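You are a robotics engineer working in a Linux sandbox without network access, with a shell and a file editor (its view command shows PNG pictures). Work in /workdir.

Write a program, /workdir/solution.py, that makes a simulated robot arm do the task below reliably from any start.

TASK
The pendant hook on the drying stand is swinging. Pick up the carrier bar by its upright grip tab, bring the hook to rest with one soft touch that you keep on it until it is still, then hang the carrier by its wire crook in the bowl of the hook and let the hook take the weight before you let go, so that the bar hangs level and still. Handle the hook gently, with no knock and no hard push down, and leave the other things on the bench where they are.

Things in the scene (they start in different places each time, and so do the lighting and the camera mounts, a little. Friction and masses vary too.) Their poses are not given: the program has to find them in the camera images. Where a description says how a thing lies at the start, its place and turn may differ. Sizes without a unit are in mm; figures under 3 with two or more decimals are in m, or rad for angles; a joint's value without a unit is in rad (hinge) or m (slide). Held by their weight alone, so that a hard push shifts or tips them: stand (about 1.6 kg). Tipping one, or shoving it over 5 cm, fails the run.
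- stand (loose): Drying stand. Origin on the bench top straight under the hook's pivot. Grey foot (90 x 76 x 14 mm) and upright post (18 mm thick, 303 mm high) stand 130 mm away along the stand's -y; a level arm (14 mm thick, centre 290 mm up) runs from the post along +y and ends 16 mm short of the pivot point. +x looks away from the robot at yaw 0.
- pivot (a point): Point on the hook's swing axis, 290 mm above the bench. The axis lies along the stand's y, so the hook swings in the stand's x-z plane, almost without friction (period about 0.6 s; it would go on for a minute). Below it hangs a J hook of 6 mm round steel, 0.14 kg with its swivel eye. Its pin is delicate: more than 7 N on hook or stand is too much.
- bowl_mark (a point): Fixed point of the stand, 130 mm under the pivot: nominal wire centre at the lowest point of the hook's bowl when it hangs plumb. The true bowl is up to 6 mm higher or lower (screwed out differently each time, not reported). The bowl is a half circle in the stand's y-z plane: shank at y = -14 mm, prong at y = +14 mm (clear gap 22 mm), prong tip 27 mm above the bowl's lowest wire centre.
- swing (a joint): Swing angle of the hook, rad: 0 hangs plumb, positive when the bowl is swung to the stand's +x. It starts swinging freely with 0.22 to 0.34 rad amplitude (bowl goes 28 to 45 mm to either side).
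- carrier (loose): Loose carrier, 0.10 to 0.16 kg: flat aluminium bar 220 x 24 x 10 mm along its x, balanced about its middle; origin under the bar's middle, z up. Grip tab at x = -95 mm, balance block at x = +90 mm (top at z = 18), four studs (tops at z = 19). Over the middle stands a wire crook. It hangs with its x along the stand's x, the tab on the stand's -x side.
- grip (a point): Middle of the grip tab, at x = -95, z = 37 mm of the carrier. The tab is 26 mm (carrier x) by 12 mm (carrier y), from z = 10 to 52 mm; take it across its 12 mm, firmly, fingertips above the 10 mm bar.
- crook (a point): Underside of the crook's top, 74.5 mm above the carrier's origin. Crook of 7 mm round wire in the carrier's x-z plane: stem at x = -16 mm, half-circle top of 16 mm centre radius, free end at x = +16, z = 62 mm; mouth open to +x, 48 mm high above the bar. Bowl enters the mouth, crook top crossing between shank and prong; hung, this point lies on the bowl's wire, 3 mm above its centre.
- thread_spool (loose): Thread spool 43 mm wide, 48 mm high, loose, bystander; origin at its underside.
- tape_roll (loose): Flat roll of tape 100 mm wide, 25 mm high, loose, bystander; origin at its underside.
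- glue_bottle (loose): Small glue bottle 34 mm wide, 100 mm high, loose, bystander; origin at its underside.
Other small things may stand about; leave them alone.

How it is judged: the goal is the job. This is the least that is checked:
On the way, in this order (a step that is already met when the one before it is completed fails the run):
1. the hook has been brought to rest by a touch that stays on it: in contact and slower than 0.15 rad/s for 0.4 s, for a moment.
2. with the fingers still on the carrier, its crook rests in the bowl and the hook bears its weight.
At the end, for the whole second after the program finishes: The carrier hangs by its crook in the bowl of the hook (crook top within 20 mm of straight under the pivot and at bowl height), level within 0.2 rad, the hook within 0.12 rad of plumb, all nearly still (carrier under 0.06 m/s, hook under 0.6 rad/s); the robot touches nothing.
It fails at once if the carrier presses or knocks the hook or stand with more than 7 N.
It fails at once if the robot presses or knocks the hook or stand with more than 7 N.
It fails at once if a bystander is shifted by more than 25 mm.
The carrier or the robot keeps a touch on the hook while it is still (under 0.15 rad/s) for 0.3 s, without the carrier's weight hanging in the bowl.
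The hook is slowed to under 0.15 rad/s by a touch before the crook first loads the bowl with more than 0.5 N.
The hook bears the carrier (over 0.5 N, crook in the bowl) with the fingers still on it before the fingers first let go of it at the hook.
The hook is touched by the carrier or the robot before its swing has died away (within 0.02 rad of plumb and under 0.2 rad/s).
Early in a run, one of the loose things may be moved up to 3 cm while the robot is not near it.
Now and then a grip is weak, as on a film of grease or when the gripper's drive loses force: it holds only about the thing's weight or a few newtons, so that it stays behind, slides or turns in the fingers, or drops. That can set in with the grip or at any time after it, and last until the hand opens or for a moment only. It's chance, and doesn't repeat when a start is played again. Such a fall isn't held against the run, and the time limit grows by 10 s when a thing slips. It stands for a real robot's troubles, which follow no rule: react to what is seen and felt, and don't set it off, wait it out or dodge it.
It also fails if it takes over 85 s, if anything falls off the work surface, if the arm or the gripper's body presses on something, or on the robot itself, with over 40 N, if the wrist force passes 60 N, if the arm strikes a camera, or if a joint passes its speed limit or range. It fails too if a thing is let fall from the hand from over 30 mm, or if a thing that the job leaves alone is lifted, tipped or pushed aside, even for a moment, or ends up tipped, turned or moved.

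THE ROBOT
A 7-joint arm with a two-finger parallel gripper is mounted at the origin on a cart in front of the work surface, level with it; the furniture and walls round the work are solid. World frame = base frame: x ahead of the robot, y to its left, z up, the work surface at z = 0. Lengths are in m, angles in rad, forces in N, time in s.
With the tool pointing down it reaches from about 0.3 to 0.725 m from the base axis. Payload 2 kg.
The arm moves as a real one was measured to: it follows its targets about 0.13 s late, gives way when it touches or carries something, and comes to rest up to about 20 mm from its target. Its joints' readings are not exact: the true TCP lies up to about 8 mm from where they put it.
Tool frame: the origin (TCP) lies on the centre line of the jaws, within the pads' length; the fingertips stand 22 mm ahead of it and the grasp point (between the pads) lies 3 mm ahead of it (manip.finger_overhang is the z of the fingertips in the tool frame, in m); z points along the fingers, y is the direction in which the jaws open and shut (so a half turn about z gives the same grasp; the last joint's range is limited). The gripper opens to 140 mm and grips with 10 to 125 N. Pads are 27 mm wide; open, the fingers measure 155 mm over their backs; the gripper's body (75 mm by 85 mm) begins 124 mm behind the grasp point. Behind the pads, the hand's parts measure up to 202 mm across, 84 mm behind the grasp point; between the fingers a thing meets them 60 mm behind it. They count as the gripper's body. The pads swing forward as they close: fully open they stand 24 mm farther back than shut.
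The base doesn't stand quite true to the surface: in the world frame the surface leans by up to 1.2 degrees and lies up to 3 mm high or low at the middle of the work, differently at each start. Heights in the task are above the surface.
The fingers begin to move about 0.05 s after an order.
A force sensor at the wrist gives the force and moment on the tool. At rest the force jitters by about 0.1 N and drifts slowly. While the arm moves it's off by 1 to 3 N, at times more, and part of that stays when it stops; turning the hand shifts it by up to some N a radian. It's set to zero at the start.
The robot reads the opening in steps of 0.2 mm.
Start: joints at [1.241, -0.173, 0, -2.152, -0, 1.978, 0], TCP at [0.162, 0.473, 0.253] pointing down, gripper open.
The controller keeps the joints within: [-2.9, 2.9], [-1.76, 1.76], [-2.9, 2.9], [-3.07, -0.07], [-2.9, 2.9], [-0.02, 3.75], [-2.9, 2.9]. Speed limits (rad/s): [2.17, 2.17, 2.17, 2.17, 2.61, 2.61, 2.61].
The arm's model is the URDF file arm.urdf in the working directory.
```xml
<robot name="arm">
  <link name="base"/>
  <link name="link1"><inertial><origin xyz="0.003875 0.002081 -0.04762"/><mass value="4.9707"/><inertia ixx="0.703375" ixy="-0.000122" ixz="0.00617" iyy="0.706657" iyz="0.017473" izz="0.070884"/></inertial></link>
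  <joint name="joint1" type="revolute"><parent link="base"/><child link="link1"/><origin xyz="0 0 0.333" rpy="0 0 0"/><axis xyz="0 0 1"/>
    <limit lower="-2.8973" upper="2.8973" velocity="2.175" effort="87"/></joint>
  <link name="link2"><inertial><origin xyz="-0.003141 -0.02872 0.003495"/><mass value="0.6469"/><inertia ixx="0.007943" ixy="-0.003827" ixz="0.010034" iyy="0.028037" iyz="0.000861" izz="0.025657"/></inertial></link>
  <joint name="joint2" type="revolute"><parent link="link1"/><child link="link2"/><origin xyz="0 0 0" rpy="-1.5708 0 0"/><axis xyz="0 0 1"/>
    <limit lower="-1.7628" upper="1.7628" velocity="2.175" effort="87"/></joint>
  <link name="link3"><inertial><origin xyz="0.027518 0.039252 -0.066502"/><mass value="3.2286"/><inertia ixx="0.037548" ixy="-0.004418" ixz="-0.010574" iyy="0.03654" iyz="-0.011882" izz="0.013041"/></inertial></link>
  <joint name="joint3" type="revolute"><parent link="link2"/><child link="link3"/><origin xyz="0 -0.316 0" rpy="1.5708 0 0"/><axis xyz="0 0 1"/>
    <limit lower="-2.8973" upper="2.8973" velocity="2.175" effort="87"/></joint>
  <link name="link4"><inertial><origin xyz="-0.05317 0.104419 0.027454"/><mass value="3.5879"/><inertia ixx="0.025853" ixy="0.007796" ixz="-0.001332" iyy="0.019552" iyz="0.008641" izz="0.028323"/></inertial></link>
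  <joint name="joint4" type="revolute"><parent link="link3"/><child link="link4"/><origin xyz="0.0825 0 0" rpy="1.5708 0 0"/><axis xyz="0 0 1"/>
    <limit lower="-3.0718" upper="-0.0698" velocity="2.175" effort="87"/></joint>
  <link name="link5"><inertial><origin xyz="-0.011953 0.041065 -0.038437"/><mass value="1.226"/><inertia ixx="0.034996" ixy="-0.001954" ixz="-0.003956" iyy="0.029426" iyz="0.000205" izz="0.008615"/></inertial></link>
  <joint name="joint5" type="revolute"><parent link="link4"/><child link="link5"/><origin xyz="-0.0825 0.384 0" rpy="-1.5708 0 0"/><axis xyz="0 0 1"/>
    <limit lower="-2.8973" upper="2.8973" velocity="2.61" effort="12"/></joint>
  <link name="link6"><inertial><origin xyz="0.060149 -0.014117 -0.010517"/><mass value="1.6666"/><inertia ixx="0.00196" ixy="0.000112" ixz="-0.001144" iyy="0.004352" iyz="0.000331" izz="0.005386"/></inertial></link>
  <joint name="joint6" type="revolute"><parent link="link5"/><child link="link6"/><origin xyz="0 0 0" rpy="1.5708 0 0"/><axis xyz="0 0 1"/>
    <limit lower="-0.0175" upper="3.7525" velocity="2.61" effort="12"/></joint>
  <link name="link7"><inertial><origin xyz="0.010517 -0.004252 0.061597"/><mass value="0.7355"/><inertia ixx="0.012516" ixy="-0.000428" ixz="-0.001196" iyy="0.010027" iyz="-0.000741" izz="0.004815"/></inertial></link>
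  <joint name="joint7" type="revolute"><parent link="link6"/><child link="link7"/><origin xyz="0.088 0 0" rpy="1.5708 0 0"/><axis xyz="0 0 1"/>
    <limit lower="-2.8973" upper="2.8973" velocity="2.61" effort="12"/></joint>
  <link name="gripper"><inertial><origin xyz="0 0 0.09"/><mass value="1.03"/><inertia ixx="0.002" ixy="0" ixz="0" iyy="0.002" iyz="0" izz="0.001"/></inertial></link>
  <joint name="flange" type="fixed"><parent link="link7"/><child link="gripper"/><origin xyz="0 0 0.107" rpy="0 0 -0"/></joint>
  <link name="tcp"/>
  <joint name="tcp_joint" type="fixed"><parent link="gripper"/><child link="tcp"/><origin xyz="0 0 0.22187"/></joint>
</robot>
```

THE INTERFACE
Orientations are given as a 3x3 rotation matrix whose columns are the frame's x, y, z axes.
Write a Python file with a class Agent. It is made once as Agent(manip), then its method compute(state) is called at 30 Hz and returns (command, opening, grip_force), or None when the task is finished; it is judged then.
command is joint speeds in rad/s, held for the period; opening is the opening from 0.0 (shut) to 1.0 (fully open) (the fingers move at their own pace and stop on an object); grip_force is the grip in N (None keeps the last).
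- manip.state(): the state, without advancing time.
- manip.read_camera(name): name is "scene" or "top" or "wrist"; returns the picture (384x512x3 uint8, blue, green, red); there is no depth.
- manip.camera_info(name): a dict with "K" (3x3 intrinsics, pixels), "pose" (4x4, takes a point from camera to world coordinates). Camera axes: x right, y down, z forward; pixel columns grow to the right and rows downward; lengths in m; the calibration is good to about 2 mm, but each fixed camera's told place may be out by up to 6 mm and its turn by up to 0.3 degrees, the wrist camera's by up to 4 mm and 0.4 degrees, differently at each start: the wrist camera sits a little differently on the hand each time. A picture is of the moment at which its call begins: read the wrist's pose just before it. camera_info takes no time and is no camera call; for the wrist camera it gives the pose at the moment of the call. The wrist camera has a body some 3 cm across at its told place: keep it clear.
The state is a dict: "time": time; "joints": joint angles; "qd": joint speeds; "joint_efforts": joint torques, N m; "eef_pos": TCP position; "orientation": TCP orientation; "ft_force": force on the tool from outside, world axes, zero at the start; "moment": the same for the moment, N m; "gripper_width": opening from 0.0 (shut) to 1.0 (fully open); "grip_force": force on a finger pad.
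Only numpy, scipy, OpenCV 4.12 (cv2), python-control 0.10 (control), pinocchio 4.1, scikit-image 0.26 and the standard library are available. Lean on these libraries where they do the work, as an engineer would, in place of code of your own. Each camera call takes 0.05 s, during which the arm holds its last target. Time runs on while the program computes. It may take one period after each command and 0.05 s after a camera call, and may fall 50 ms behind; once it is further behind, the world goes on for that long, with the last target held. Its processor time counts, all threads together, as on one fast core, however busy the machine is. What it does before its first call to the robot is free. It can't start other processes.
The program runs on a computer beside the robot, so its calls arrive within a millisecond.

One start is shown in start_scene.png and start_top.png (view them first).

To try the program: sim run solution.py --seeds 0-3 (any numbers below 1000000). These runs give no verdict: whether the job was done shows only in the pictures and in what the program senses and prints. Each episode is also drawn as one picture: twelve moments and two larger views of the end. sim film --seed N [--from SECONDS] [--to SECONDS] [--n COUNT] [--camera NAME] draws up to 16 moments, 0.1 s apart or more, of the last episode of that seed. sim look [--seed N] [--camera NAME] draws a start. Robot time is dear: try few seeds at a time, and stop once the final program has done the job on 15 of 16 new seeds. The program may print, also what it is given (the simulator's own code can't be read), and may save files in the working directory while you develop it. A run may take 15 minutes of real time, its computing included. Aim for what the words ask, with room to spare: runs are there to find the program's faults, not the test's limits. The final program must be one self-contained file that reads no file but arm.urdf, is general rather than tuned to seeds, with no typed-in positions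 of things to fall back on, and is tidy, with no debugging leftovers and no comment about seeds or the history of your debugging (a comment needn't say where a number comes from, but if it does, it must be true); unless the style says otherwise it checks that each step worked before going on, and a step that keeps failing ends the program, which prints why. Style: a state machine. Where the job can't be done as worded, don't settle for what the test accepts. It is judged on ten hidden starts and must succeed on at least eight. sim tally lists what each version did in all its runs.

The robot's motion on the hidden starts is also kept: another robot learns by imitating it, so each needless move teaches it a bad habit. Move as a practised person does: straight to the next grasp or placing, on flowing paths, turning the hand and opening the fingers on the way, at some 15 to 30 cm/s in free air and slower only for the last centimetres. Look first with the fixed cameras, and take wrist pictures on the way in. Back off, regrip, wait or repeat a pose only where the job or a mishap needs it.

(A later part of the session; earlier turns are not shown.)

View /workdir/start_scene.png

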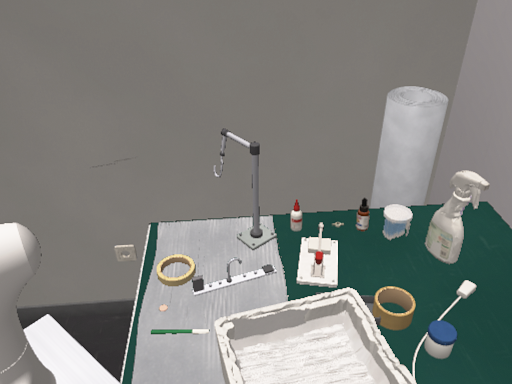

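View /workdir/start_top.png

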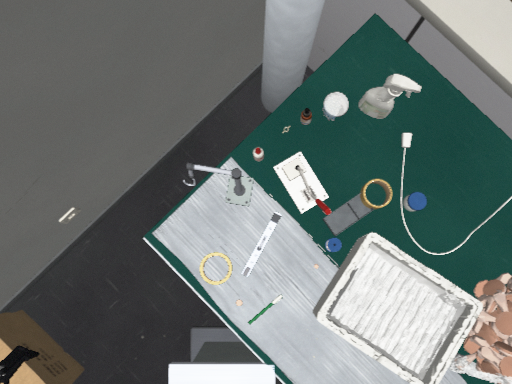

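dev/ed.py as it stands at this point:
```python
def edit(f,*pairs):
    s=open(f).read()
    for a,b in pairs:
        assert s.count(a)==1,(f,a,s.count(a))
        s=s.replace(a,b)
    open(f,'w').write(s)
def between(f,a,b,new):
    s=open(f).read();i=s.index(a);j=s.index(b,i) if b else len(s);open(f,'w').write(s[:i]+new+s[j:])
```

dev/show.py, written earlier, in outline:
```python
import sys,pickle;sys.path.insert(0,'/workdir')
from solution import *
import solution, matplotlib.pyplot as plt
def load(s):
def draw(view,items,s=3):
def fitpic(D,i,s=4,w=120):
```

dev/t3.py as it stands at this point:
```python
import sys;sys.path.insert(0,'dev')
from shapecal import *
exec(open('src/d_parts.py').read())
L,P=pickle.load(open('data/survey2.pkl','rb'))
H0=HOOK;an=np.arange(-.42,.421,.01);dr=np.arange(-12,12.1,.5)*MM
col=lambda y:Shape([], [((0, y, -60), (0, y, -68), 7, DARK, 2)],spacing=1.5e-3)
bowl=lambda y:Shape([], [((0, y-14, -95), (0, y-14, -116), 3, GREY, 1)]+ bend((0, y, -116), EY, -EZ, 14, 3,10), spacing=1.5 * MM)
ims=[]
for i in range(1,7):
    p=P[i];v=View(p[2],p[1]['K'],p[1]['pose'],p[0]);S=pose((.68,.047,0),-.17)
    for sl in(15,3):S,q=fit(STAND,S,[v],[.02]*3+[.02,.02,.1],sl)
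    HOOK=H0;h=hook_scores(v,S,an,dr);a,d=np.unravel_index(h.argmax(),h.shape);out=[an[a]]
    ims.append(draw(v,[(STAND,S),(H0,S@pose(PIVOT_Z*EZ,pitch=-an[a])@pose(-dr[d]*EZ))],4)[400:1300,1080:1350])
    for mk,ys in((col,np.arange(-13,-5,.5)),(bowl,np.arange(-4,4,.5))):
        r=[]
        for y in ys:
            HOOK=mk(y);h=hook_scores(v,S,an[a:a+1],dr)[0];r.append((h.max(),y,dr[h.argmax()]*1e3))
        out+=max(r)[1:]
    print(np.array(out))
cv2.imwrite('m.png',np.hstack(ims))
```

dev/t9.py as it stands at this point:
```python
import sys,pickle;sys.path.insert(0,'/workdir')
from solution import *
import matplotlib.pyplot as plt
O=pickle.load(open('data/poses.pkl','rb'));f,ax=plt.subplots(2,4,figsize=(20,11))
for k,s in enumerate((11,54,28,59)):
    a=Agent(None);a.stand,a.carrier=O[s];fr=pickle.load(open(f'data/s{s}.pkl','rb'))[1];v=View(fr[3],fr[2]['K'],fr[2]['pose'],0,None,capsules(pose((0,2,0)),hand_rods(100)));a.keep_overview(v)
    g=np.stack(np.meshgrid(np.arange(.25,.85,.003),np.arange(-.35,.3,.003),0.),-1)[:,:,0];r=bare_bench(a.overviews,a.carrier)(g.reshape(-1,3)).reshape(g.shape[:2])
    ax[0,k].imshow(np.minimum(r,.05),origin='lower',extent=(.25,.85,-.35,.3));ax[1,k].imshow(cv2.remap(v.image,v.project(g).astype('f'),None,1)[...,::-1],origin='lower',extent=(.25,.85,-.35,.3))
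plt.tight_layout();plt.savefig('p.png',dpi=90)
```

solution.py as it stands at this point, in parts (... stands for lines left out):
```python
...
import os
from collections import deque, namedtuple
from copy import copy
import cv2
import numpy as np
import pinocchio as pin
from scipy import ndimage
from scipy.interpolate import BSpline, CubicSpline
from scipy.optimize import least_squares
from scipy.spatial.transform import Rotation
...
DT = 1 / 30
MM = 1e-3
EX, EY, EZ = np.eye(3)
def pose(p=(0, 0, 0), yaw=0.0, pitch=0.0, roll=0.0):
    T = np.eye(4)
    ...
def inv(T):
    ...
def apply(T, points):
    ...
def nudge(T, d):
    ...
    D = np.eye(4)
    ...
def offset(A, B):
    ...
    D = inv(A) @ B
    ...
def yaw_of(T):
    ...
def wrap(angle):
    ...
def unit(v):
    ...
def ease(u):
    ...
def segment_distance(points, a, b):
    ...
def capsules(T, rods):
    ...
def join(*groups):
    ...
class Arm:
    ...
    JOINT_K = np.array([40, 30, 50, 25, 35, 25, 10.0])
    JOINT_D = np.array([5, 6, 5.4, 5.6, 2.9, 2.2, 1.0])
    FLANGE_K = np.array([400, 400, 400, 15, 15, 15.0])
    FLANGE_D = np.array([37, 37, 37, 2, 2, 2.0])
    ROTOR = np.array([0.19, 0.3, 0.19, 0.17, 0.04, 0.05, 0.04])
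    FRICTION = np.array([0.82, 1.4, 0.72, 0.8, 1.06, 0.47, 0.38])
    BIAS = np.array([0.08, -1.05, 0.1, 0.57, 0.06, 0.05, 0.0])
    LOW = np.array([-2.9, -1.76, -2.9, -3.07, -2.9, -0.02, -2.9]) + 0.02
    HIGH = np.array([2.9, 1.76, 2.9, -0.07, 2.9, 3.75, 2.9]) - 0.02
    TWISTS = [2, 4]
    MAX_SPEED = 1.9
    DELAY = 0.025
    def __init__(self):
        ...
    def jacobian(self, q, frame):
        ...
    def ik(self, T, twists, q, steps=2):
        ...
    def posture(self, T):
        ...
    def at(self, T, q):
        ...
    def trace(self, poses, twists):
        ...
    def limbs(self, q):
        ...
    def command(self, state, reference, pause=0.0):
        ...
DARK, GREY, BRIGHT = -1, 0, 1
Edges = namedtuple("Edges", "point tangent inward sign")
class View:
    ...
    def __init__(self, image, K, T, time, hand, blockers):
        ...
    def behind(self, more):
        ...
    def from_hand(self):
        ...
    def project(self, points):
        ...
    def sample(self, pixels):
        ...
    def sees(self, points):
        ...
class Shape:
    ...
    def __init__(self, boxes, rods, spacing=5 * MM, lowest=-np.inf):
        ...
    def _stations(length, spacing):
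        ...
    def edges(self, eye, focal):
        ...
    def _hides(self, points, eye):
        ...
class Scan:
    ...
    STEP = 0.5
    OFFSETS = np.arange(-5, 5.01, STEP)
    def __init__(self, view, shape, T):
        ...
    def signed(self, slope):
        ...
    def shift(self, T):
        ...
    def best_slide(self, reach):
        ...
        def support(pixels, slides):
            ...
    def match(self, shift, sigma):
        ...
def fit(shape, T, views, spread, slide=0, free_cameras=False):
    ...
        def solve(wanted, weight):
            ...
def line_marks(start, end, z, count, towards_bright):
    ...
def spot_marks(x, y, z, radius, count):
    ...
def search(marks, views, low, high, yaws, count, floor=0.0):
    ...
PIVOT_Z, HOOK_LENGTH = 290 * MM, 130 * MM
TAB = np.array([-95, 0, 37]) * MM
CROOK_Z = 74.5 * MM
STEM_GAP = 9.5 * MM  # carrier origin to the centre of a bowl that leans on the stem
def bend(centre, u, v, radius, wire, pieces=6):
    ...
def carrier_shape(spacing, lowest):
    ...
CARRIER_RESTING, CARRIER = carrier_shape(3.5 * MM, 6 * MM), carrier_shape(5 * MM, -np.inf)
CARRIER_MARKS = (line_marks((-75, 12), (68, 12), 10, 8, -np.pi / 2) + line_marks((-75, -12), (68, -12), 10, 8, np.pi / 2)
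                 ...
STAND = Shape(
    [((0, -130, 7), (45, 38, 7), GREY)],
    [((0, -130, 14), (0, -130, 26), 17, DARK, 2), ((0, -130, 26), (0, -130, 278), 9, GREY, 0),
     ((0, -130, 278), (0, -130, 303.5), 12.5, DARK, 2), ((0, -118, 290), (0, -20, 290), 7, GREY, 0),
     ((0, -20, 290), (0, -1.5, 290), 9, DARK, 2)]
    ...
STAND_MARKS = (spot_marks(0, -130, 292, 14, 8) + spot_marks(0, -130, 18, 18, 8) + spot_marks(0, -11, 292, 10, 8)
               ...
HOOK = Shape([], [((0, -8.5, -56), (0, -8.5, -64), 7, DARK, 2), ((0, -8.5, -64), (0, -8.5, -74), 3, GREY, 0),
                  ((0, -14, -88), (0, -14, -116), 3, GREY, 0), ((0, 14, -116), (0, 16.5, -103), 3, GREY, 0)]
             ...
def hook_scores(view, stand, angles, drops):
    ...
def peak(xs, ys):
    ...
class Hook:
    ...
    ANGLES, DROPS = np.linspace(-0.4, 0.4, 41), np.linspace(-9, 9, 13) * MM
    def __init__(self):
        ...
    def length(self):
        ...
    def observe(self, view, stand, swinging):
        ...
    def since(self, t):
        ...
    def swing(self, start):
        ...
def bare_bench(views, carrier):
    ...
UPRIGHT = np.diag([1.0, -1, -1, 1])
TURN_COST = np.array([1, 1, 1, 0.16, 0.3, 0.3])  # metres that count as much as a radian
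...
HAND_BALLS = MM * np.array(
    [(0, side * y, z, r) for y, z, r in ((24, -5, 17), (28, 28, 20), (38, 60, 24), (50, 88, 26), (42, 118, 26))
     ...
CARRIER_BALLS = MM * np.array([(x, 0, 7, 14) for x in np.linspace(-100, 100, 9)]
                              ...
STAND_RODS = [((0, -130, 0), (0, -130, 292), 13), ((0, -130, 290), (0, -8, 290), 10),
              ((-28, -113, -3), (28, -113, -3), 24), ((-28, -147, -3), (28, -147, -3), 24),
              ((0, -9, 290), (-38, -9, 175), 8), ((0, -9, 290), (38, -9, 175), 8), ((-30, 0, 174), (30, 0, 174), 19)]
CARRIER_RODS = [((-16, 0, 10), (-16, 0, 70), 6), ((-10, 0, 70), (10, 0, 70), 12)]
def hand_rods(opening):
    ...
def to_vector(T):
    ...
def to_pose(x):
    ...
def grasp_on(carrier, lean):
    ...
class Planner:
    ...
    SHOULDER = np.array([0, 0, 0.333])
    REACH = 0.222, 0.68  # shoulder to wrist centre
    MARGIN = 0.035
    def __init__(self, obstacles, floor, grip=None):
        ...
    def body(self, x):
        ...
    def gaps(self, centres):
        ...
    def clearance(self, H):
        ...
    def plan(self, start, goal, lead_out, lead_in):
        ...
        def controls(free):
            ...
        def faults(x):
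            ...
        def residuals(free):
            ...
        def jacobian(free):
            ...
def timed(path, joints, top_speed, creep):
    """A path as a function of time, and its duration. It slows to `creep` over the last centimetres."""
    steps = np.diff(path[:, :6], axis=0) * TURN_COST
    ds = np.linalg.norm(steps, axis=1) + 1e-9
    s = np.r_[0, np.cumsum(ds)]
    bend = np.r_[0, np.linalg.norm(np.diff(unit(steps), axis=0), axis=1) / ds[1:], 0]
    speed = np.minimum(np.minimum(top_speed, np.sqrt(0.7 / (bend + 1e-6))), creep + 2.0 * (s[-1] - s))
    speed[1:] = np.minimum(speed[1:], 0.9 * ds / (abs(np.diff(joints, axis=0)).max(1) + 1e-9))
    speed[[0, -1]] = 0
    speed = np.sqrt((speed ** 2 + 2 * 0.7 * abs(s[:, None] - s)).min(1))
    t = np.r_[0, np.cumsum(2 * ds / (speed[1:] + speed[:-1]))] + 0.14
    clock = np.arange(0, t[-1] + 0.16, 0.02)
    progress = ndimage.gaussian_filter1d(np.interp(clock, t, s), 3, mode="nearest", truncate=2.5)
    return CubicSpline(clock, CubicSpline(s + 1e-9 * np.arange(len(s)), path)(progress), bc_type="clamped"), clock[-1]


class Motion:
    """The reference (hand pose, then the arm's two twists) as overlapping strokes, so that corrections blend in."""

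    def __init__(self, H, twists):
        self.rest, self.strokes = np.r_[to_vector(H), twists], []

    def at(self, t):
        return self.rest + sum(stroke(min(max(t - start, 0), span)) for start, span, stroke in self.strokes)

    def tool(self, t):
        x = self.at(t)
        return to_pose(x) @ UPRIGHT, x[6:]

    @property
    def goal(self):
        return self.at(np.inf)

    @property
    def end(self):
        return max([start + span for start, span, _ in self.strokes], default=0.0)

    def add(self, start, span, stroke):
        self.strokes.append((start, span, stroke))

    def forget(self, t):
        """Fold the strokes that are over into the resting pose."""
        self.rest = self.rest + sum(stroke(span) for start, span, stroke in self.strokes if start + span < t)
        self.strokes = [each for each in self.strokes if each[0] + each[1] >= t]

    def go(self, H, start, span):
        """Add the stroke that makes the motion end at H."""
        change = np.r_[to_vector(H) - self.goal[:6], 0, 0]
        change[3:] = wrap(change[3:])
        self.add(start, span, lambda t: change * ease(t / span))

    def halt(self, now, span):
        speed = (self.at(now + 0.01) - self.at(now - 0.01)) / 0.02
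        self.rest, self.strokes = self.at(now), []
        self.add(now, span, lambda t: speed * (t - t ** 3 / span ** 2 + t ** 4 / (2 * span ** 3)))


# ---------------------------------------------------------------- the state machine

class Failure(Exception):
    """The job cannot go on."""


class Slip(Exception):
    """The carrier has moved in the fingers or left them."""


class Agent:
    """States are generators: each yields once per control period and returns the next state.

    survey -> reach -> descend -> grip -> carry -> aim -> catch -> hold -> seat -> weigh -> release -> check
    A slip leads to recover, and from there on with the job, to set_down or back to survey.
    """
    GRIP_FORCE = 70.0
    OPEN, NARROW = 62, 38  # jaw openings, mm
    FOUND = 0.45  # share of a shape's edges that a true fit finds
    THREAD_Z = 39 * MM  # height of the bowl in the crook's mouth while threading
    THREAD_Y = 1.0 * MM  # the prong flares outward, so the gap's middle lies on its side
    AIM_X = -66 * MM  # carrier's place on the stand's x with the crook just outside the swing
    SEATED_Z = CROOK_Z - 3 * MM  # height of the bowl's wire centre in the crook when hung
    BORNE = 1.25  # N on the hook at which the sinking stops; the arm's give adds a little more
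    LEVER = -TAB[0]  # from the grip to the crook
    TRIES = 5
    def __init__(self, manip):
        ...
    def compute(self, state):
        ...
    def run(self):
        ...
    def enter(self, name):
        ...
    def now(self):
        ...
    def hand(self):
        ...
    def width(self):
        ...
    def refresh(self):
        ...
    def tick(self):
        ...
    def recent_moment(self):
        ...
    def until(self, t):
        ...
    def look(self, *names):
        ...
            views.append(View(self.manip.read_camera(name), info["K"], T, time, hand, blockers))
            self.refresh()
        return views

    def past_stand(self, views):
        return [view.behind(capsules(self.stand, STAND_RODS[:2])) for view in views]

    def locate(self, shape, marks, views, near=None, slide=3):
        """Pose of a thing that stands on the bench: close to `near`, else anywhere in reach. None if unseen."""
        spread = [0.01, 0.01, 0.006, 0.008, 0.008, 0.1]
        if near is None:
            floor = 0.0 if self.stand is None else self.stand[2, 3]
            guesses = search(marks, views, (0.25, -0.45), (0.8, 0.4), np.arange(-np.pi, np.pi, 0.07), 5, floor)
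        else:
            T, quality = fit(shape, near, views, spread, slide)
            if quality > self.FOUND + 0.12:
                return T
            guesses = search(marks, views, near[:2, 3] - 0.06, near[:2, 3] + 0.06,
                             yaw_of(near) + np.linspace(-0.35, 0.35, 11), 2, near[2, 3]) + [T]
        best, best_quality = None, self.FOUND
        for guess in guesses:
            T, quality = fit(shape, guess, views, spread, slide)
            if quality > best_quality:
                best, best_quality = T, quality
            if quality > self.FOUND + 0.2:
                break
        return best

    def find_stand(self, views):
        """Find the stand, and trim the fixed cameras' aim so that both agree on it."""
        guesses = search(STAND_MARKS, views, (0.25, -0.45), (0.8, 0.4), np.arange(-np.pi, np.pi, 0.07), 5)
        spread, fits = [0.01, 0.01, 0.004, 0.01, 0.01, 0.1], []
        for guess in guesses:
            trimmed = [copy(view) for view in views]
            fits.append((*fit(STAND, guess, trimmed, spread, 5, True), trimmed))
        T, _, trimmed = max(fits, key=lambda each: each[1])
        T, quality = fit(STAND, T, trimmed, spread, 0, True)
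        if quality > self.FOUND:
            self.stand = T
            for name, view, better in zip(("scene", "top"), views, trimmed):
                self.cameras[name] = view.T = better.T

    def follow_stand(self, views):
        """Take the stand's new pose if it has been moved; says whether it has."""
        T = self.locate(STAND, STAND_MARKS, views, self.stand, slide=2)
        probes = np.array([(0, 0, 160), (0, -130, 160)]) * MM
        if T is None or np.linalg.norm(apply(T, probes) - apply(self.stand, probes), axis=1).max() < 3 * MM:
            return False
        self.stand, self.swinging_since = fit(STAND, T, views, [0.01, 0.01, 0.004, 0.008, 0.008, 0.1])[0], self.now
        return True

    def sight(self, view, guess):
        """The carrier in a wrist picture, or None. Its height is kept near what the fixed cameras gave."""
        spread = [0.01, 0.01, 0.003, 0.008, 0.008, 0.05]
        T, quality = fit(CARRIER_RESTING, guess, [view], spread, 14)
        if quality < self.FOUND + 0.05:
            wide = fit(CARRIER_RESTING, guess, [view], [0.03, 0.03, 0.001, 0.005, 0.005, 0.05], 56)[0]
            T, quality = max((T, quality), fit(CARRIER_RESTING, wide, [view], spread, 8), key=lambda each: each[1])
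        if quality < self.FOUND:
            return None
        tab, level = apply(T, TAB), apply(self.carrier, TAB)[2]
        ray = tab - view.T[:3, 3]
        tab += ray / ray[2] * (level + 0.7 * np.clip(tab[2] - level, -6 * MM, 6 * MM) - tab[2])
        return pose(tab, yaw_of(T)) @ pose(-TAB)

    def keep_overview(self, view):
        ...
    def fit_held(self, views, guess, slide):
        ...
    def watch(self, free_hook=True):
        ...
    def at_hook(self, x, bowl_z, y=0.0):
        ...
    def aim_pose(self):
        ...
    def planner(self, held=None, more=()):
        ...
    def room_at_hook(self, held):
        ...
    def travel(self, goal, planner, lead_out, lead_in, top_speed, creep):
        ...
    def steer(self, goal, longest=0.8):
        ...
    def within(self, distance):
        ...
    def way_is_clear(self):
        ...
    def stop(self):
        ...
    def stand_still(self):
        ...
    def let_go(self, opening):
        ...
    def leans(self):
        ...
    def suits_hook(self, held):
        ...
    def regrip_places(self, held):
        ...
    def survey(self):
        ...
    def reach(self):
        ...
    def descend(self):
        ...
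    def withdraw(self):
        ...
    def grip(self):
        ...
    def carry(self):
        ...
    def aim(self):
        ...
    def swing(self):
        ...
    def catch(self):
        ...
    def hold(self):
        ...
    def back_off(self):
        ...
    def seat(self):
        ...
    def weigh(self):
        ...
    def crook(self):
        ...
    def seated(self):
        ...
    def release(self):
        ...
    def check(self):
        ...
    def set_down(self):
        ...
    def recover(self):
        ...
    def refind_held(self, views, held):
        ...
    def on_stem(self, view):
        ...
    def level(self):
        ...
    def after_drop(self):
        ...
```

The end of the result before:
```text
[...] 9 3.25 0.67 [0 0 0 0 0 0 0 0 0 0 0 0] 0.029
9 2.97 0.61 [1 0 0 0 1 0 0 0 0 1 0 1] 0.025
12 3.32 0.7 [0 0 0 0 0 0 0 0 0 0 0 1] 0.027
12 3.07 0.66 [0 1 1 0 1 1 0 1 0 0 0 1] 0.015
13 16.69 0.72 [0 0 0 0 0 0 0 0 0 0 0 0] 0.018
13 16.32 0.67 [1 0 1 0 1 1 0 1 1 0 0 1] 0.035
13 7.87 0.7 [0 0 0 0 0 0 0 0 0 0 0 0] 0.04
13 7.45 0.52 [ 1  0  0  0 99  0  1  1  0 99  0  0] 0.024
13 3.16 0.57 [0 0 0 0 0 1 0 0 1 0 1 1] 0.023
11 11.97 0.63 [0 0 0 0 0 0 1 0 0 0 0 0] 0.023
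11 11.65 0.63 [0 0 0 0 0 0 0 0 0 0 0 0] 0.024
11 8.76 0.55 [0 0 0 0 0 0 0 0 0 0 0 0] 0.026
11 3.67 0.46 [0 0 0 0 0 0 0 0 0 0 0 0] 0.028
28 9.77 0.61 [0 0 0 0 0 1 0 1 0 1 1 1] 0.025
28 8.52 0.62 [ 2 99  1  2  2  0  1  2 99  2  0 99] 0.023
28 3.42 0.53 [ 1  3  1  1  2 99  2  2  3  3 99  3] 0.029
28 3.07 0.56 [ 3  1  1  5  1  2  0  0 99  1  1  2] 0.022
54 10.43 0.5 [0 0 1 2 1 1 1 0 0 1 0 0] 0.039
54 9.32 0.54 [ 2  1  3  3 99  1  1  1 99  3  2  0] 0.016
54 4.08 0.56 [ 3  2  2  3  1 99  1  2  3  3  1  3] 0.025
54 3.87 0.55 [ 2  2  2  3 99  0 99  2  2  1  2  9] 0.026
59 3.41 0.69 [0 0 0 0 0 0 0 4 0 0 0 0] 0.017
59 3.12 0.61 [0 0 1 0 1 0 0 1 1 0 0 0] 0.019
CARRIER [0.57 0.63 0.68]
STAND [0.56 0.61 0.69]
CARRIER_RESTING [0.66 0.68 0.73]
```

```bash
cd /workdir; python3 - <<'E'
import sys;sys.path.insert(0,'dev')
from ed import *
f='src/f_agent.py'
between(f,'    def find_stand(','    def sight(','''    def find_stand(self, views):
        """Find the stand, and trim the fixed cameras' aim so that both agree on it."""
        fits = []
        for guess in search(STAND_MARKS, views, *self.WORK_AREA, self.ALL_YAWS, 4):
            trimmed = [copy(view) for view in views]
            fits.append((*fit(STAND, guess, trimmed, self.STAND_SPREAD, 5, True), trimmed))
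        T, _, trimmed = max(fits, key=lambda each: each[1])
        T, quality = fit(STAND, self.swivel_stand(T, trimmed), trimmed, self.STAND_SPREAD, 0, True)
        if quality > self.FOUND:
            self.stand = T
            for name, view, better in zip(("scene", "top"), views, trimmed):
                self.cameras[name] = view.T = better.T

    def swivel_stand(self, T, views):
        """The best fit at several turns about the post, which alone can carry a fit with a wrong yaw."""
        turned = [T @ pose(POST, yaw) @ pose(-POST) for yaw in (0, -0.05, 0.05, -0.1, 0.1)]
        return max((fit(STAND, guess, views, self.STAND_SPREAD) for guess in turned), key=lambda each: each[1])[0]

    def follow_stand(self, views):
        """Take the stand's new pose if it has been moved; says whether it has."""
        T = self.locate(STAND, STAND_MARKS, views, self.stand, slide=0)
        probes = np.array([np.zeros(3), POST]) + 0.16 * EZ
        if T is None or np.linalg.norm(apply(T, probes) - apply(self.stand, probes), axis=1).max() < 3 * MM:
            return False
        print(f"{self.now:5.1f} s  the stand has been moved")
        self.stand, self.swinging_since = self.swivel_stand(T, views), self.now
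        return True

''')
between(f,'    def locate(','    def find_stand(','''    def locate(self, shape, marks, views, near=None, slide=3):
        """Pose of a thing that stands on the bench: close to `near`, else anywhere in reach. None if unseen."""
        spread = [0.01, 0.01, 0.006, 0.008, 0.008, 0.1]
        if near is None:
            best = None, 0.0
            guesses = search(marks, views, *self.WORK_AREA, self.ALL_YAWS, 6, self.stand[2, 3])
        else:
            best = fit(shape, near, views, spread, slide)
            if best[1] > self.FOUND + 0.1:
                return best[0]
            shifted = fit(shape, near, views, [0.03, 0.03, 0.002, 0.003, 0.003, 0.02], 16)[0]
            guesses = [shifted] + search(marks, views, near[:2, 3] - 0.05, near[:2, 3] + 0.05,
                                         yaw_of(near) + np.linspace(-0.35, 0.35, 11), 2, near[2, 3])
        for guess in guesses:
            best = max(best, fit(shape, guess, views, spread, 4), key=lambda each: each[1])
            if best[1] > self.FOUND + 0.16:
                break
        return best[0] if best[1] > self.FOUND else None

''')
edit(f,("    THREAD_Z = 39","    WORK_AREA, ALL_YAWS = ((0.25, -0.45), (0.8, 0.4)), np.arange(-np.pi, np.pi, 0.07)\n    STAND_SPREAD = [0.01, 0.01, 0.004, 0.01, 0.01, 0.1]\n    THREAD_Z = 39"))
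edit('src/d_parts.py',("TAB = np","POST = np.array([0, -130, 0]) * MM\nTAB = np"))
E
cat src/[a-f]_*.py > solution.py; cat > dev/t11.py <<'E'
from show import *
import time,io,contextlib
rng=np.random.default_rng(0);np.set_printoptions(precision=2)
for s in sys.argv[1:]:
  D=load(s);done={.0333}
  for i,(t,n,T0,T,q,vs) in enumerate(D['F']):
    if n=='STAND' and round(t,4) not in done and len(done)<5:
        done.add(round(t,4));a=Agent(None);a.state={'time':0};V=[]
        for vt,VT,bl in vs:v=copy(D['views'][round(vt,4)][1]);v.T,v.blockers=VT,bl;V.append(v)
        R=[];c=time.process_time()
        for k in range(10):
            a.stand=nudge(T,np.r_[unit(rng.normal(size=2))*rng.uniform(0.004,.032),0,0,0,0])
            with contextlib.redirect_stdout(io.StringIO()):a.follow_stand(V)
            R.append(np.linalg.norm(apply(a.stand,.16*EZ)-apply(T,.16*EZ))*1e3)
        print(s,round(t,2),round(q,2),np.round(R,1),round((time.process_time()-c)/10,3))
E
OMP_NUM_THREADS=1 python3 dev/t11.py 0 2 5 9 12 13 11 28 54 59
python3 - <<'E'
import sys,pickle,time;sys.path.insert(0,'/workdir')
from solution import *
O=pickle.load(open('data/poses.pkl','rb'))
for s,(S,C) in O.items():
    fr=pickle.load(open(f'data/s{s}.pkl','rb'));out=[]
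    for k in (0,4,8):
        a=Agent(None);V=[View(f[3],f[2]['K'],f[2]['pose'],0,None,capsules(pose((0,2,0)),hand_rods(100))) for f in fr[k:k+2]];c=time.process_time()
        a.find_stand(V);C2=a.locate(CARRIER_RESTING,CARRIER_MARKS,a.past_stand(V))
        out.append(np.r_[(apply(inv(a.stand)@C2,TAB)-apply(inv(S)@C,TAB))*1e3].round(1))
    print(s,*out,round(time.process_time()-c,2))
E
```

```text
0 1.76 0.66 [0.1 0.1 0.  0.4 0.3 0.4 0.4 0.1 0.1 0.1] 0.103
0 2.36 0.66 [0.1 0.2 0.1 0.1 0.1 0.1 0.1 0.1 0.1 0.1] 0.1
0 4.26 0.64 [0.2 0.3 0.2 0.2 0.2 0.2 0.2 0.2 0.2 0.2] 0.096
0 6.58 0.67 [0.3 0.3 0.3 0.3 0.3 0.3 0.3 0.3 0.3 0.3] 0.083
2 2.02 0.7 [0.2 0.1 0.2 0.5 0.3 0.2 0.2 0.2 0.2 0.2] 0.08
2 2.59 0.7 [0.2 0.1 0.1 0.1 0.1 0.1 0.7 0.1 0.1 0.1] 0.108
2 4.53 0.63 [0.3 0.4 0.3 0.3 0.3 0.4 0.4 0.3 0.3 0.3] 0.082
2 6.84 0.71 [0.1 0.1 0.  0.  0.  0.  0.  0.1 0.  0. ] 0.1
5 1.82 0.71 [0.2 0.2 0.2 0.2 0.2 0.2 0.2 0.2 0.  0.2] 0.125
5 2.49 0.71 [0.5 0.5 0.5 0.4 0.1 0.1 0.5 0.5 0.1 0.5] 0.112
5 4.39 0.68 [0.1 0.3 0.3 0.1 0.3 0.3 0.3 0.3 0.1 0.1] 0.112
5 6.72 0.71 [0.2 0.2 0.2 0.2 0.2 0.2 0.2 0.2 0.2 0.2] 0.114
9 1.73 0.7 [0.1 0.3 0.1 0.1 0.1 0.3 0.  0.  0.  0. ] 0.097
9 2.37 0.7 [0.1 0.1 0.1 0.1 0.1 0.1 0.1 0.1 0.1 0.1] 0.092
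9 4.3 0.64 [0.1 0.1 0.1 0.2 0.1 0.1 0.2 0.2 0.2 0.1] 0.09
9 6.62 0.7 [0.1 0.  0.1 0.1 0.1 0.1 0.1 0.1 0.1 0.1] 0.093
12 1.93 0.66 [0.1 0.3 0.1 0.1 0.1 0.3 0.3 0.3 0.1 0.4] 0.087
12 2.63 0.66 [0.1 0.  0.3 0.2 0.3 0.2 0.  0.  0.  0.2] 0.092
12 4.4 0.61 [0.1 0.1 0.2 0.1 0.1 0.1 0.1 0.1 0.1 0.1] 0.076
12 6.73 0.66 [0.5 0.5 0.5 0.5 0.2 0.5 0.5 0.5 0.5 0.5] 0.099
13 1.99 0.64 [0.2 0.1 0.1 0.2 0.1 0.2 0.1 0.2 0.2 0.1] 0.106
13 2.73 0.64 [0.2 0.2 0.2 0.2 0.2 0.2 0.2 0.2 0.2 0.2] 0.118
13 4.49 0.57 [0.1 0.1 0.2 0.2 0.1 0.2 0.1 0.2 0.2 0.1] 0.097
13 6.8 0.64 [0.2 0.2 0.2 0.2 0.2 0.2 0.2 0.2 0.2 0.2] 0.095
11 1.89 0.76 [0.  0.  0.  0.1 0.  0.1 0.1 0.1 0.  0.3] 0.093
11 2.56 0.76 [0.  0.1 0.3 0.  0.1 0.1 0.1 0.1 0.  0. ] 0.068
11 4.69 0.75 [1.  1.1 0.9 1.  0.2 1.  4.1 3.2 1.  1. ] 0.087
11 8.53 0.75 [0.2 0.3 0.1 0.1 0.3 0.2 0.2 0.1 0.2 0.2] 0.096
28 1.63 0.7 [0.1 0.1 0.1 0.1 0.  0.  0.  0.  0.  0. ] 0.126
28 2.33 0.7 [0.1 0.  0.  0.1 0.  0.1 0.1 0.1 0.  0. ] 0.114
28 4.4 0.7 [0.  0.  0.  0.  0.  0.  0.1 0.1 0.  0.1] 0.114
28 8.28 0.71 [0.  0.1 0.  0.  0.  0.  0.  0.  0.1 0.1] 0.103
54 1.8 0.7 [0.2 0.1 0.1 0.1 0.2 0.1 0.1 0.1 0.  0.1] 0.086
54 3.17 0.7 [0.1 0.  0.  0.  0.1 0.  0.  0.1 0.  0.1] 0.085
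54 5.13 0.69 [0.2 0.2 0.2 0.3 0.2 0.3 0.2 0.3 0.3 0.2] 0.094
54 9.1 0.7 [0.1 0.1 0.2 0.1 0.1 0.2 0.1 0.1 0.1 0.1] 0.095
59 1.69 0.7 [0.2 0.1 0.2 0.1 0.2 0.1 0.2 0.1 0.2 0. ] 0.092
59 2.42 0.7 [0.6 0.6 0.7 0.6 0.7 0.6 0.7 0.7 0.6 0.6] 0.089
59 4.46 0.64 [0.4 0.4 0.2 0.1 0.1 0.2 0.4 0.2 0.4 0.4] 0.11
59 7.21 0.69 [0.2 0.2 0.2 0.1 0.1 0.2 0.2 0.2 0.2 0.2] 0.105
28 [-0.1  0.1  0. ] [-0.5  0.1  0. ] [-0.2  0.1  0. ] 0.38
50 [-0.1  0.   0. ] [-0.   0.1 -0.2] [ 0.1  0.2 -0.1] 0.42
54 [ 0.1  0.1 -0.2] [-0.2  0.  -0.1] [-0.1  0.2 -0.3] 0.37
37 [ 0.  -0.3  0.3] [ 0.  -0.4  0.3] [ 0.  -0.2  0.2] 0.47
59 [-0.1  0.1 -0.1] [ 0.2  0.  -0.1] [-0.   0.1 -0.1] 0.37
0 [-0.1 -0.1  0.2] [ 0.2 -0.3  0.1] [-0.  -0.   0.1] 0.36
1 [-0.1 -0.1  0. ] [-0.1 -0.3  0.2] [-0.   0.1 -0. ] 0.35
2 [-0.4 -0.2  0.4] [-0.2 -0.6  0.7] [-0.4 -0.5  0.7] 0.36
3 [-0.  -0.1  0.1] [-0.1  0.   0.1] [-0.1 -0.2  0.3] 0.36
4 [-0.2 -0.1  0.2] [-0.2 -0.2  0.2] [-0.3  0.   0.2] 0.37
5 [ 0.   0.1 -0.2] [ 0.1  0.3 -0.7] [ 0.2  0.2 -0.5] 0.36
6 [ 0.1  0.3 -0.5] [-0.   0.3 -0.5] [ 0.   0.2 -0.5] 0.35
7 [ 0.2  0.1 -0.2] [ 0.3 -0.4  0. ] [ 0.1  0.3 -0.1] 0.35
8 [0.  0.  0.1] [ 0.2 -0.5  0. ] [-0.1  0.2 -0. ] 0.36
9 [ 0.2  0.3 -0.3] [ 0.6  0.1 -0.5] [ 0.4  0.2 -0.5] 0.36
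10 [-0.1  0.1 -0.1] [-0.3  0.3  0. ] [-0.2  0.1  0.1] 0.37
11 [ 0.1  0.1 -0. ] [ 0.1  0.2 -0.1] [-0.   0.1 -0.1] 0.35
```

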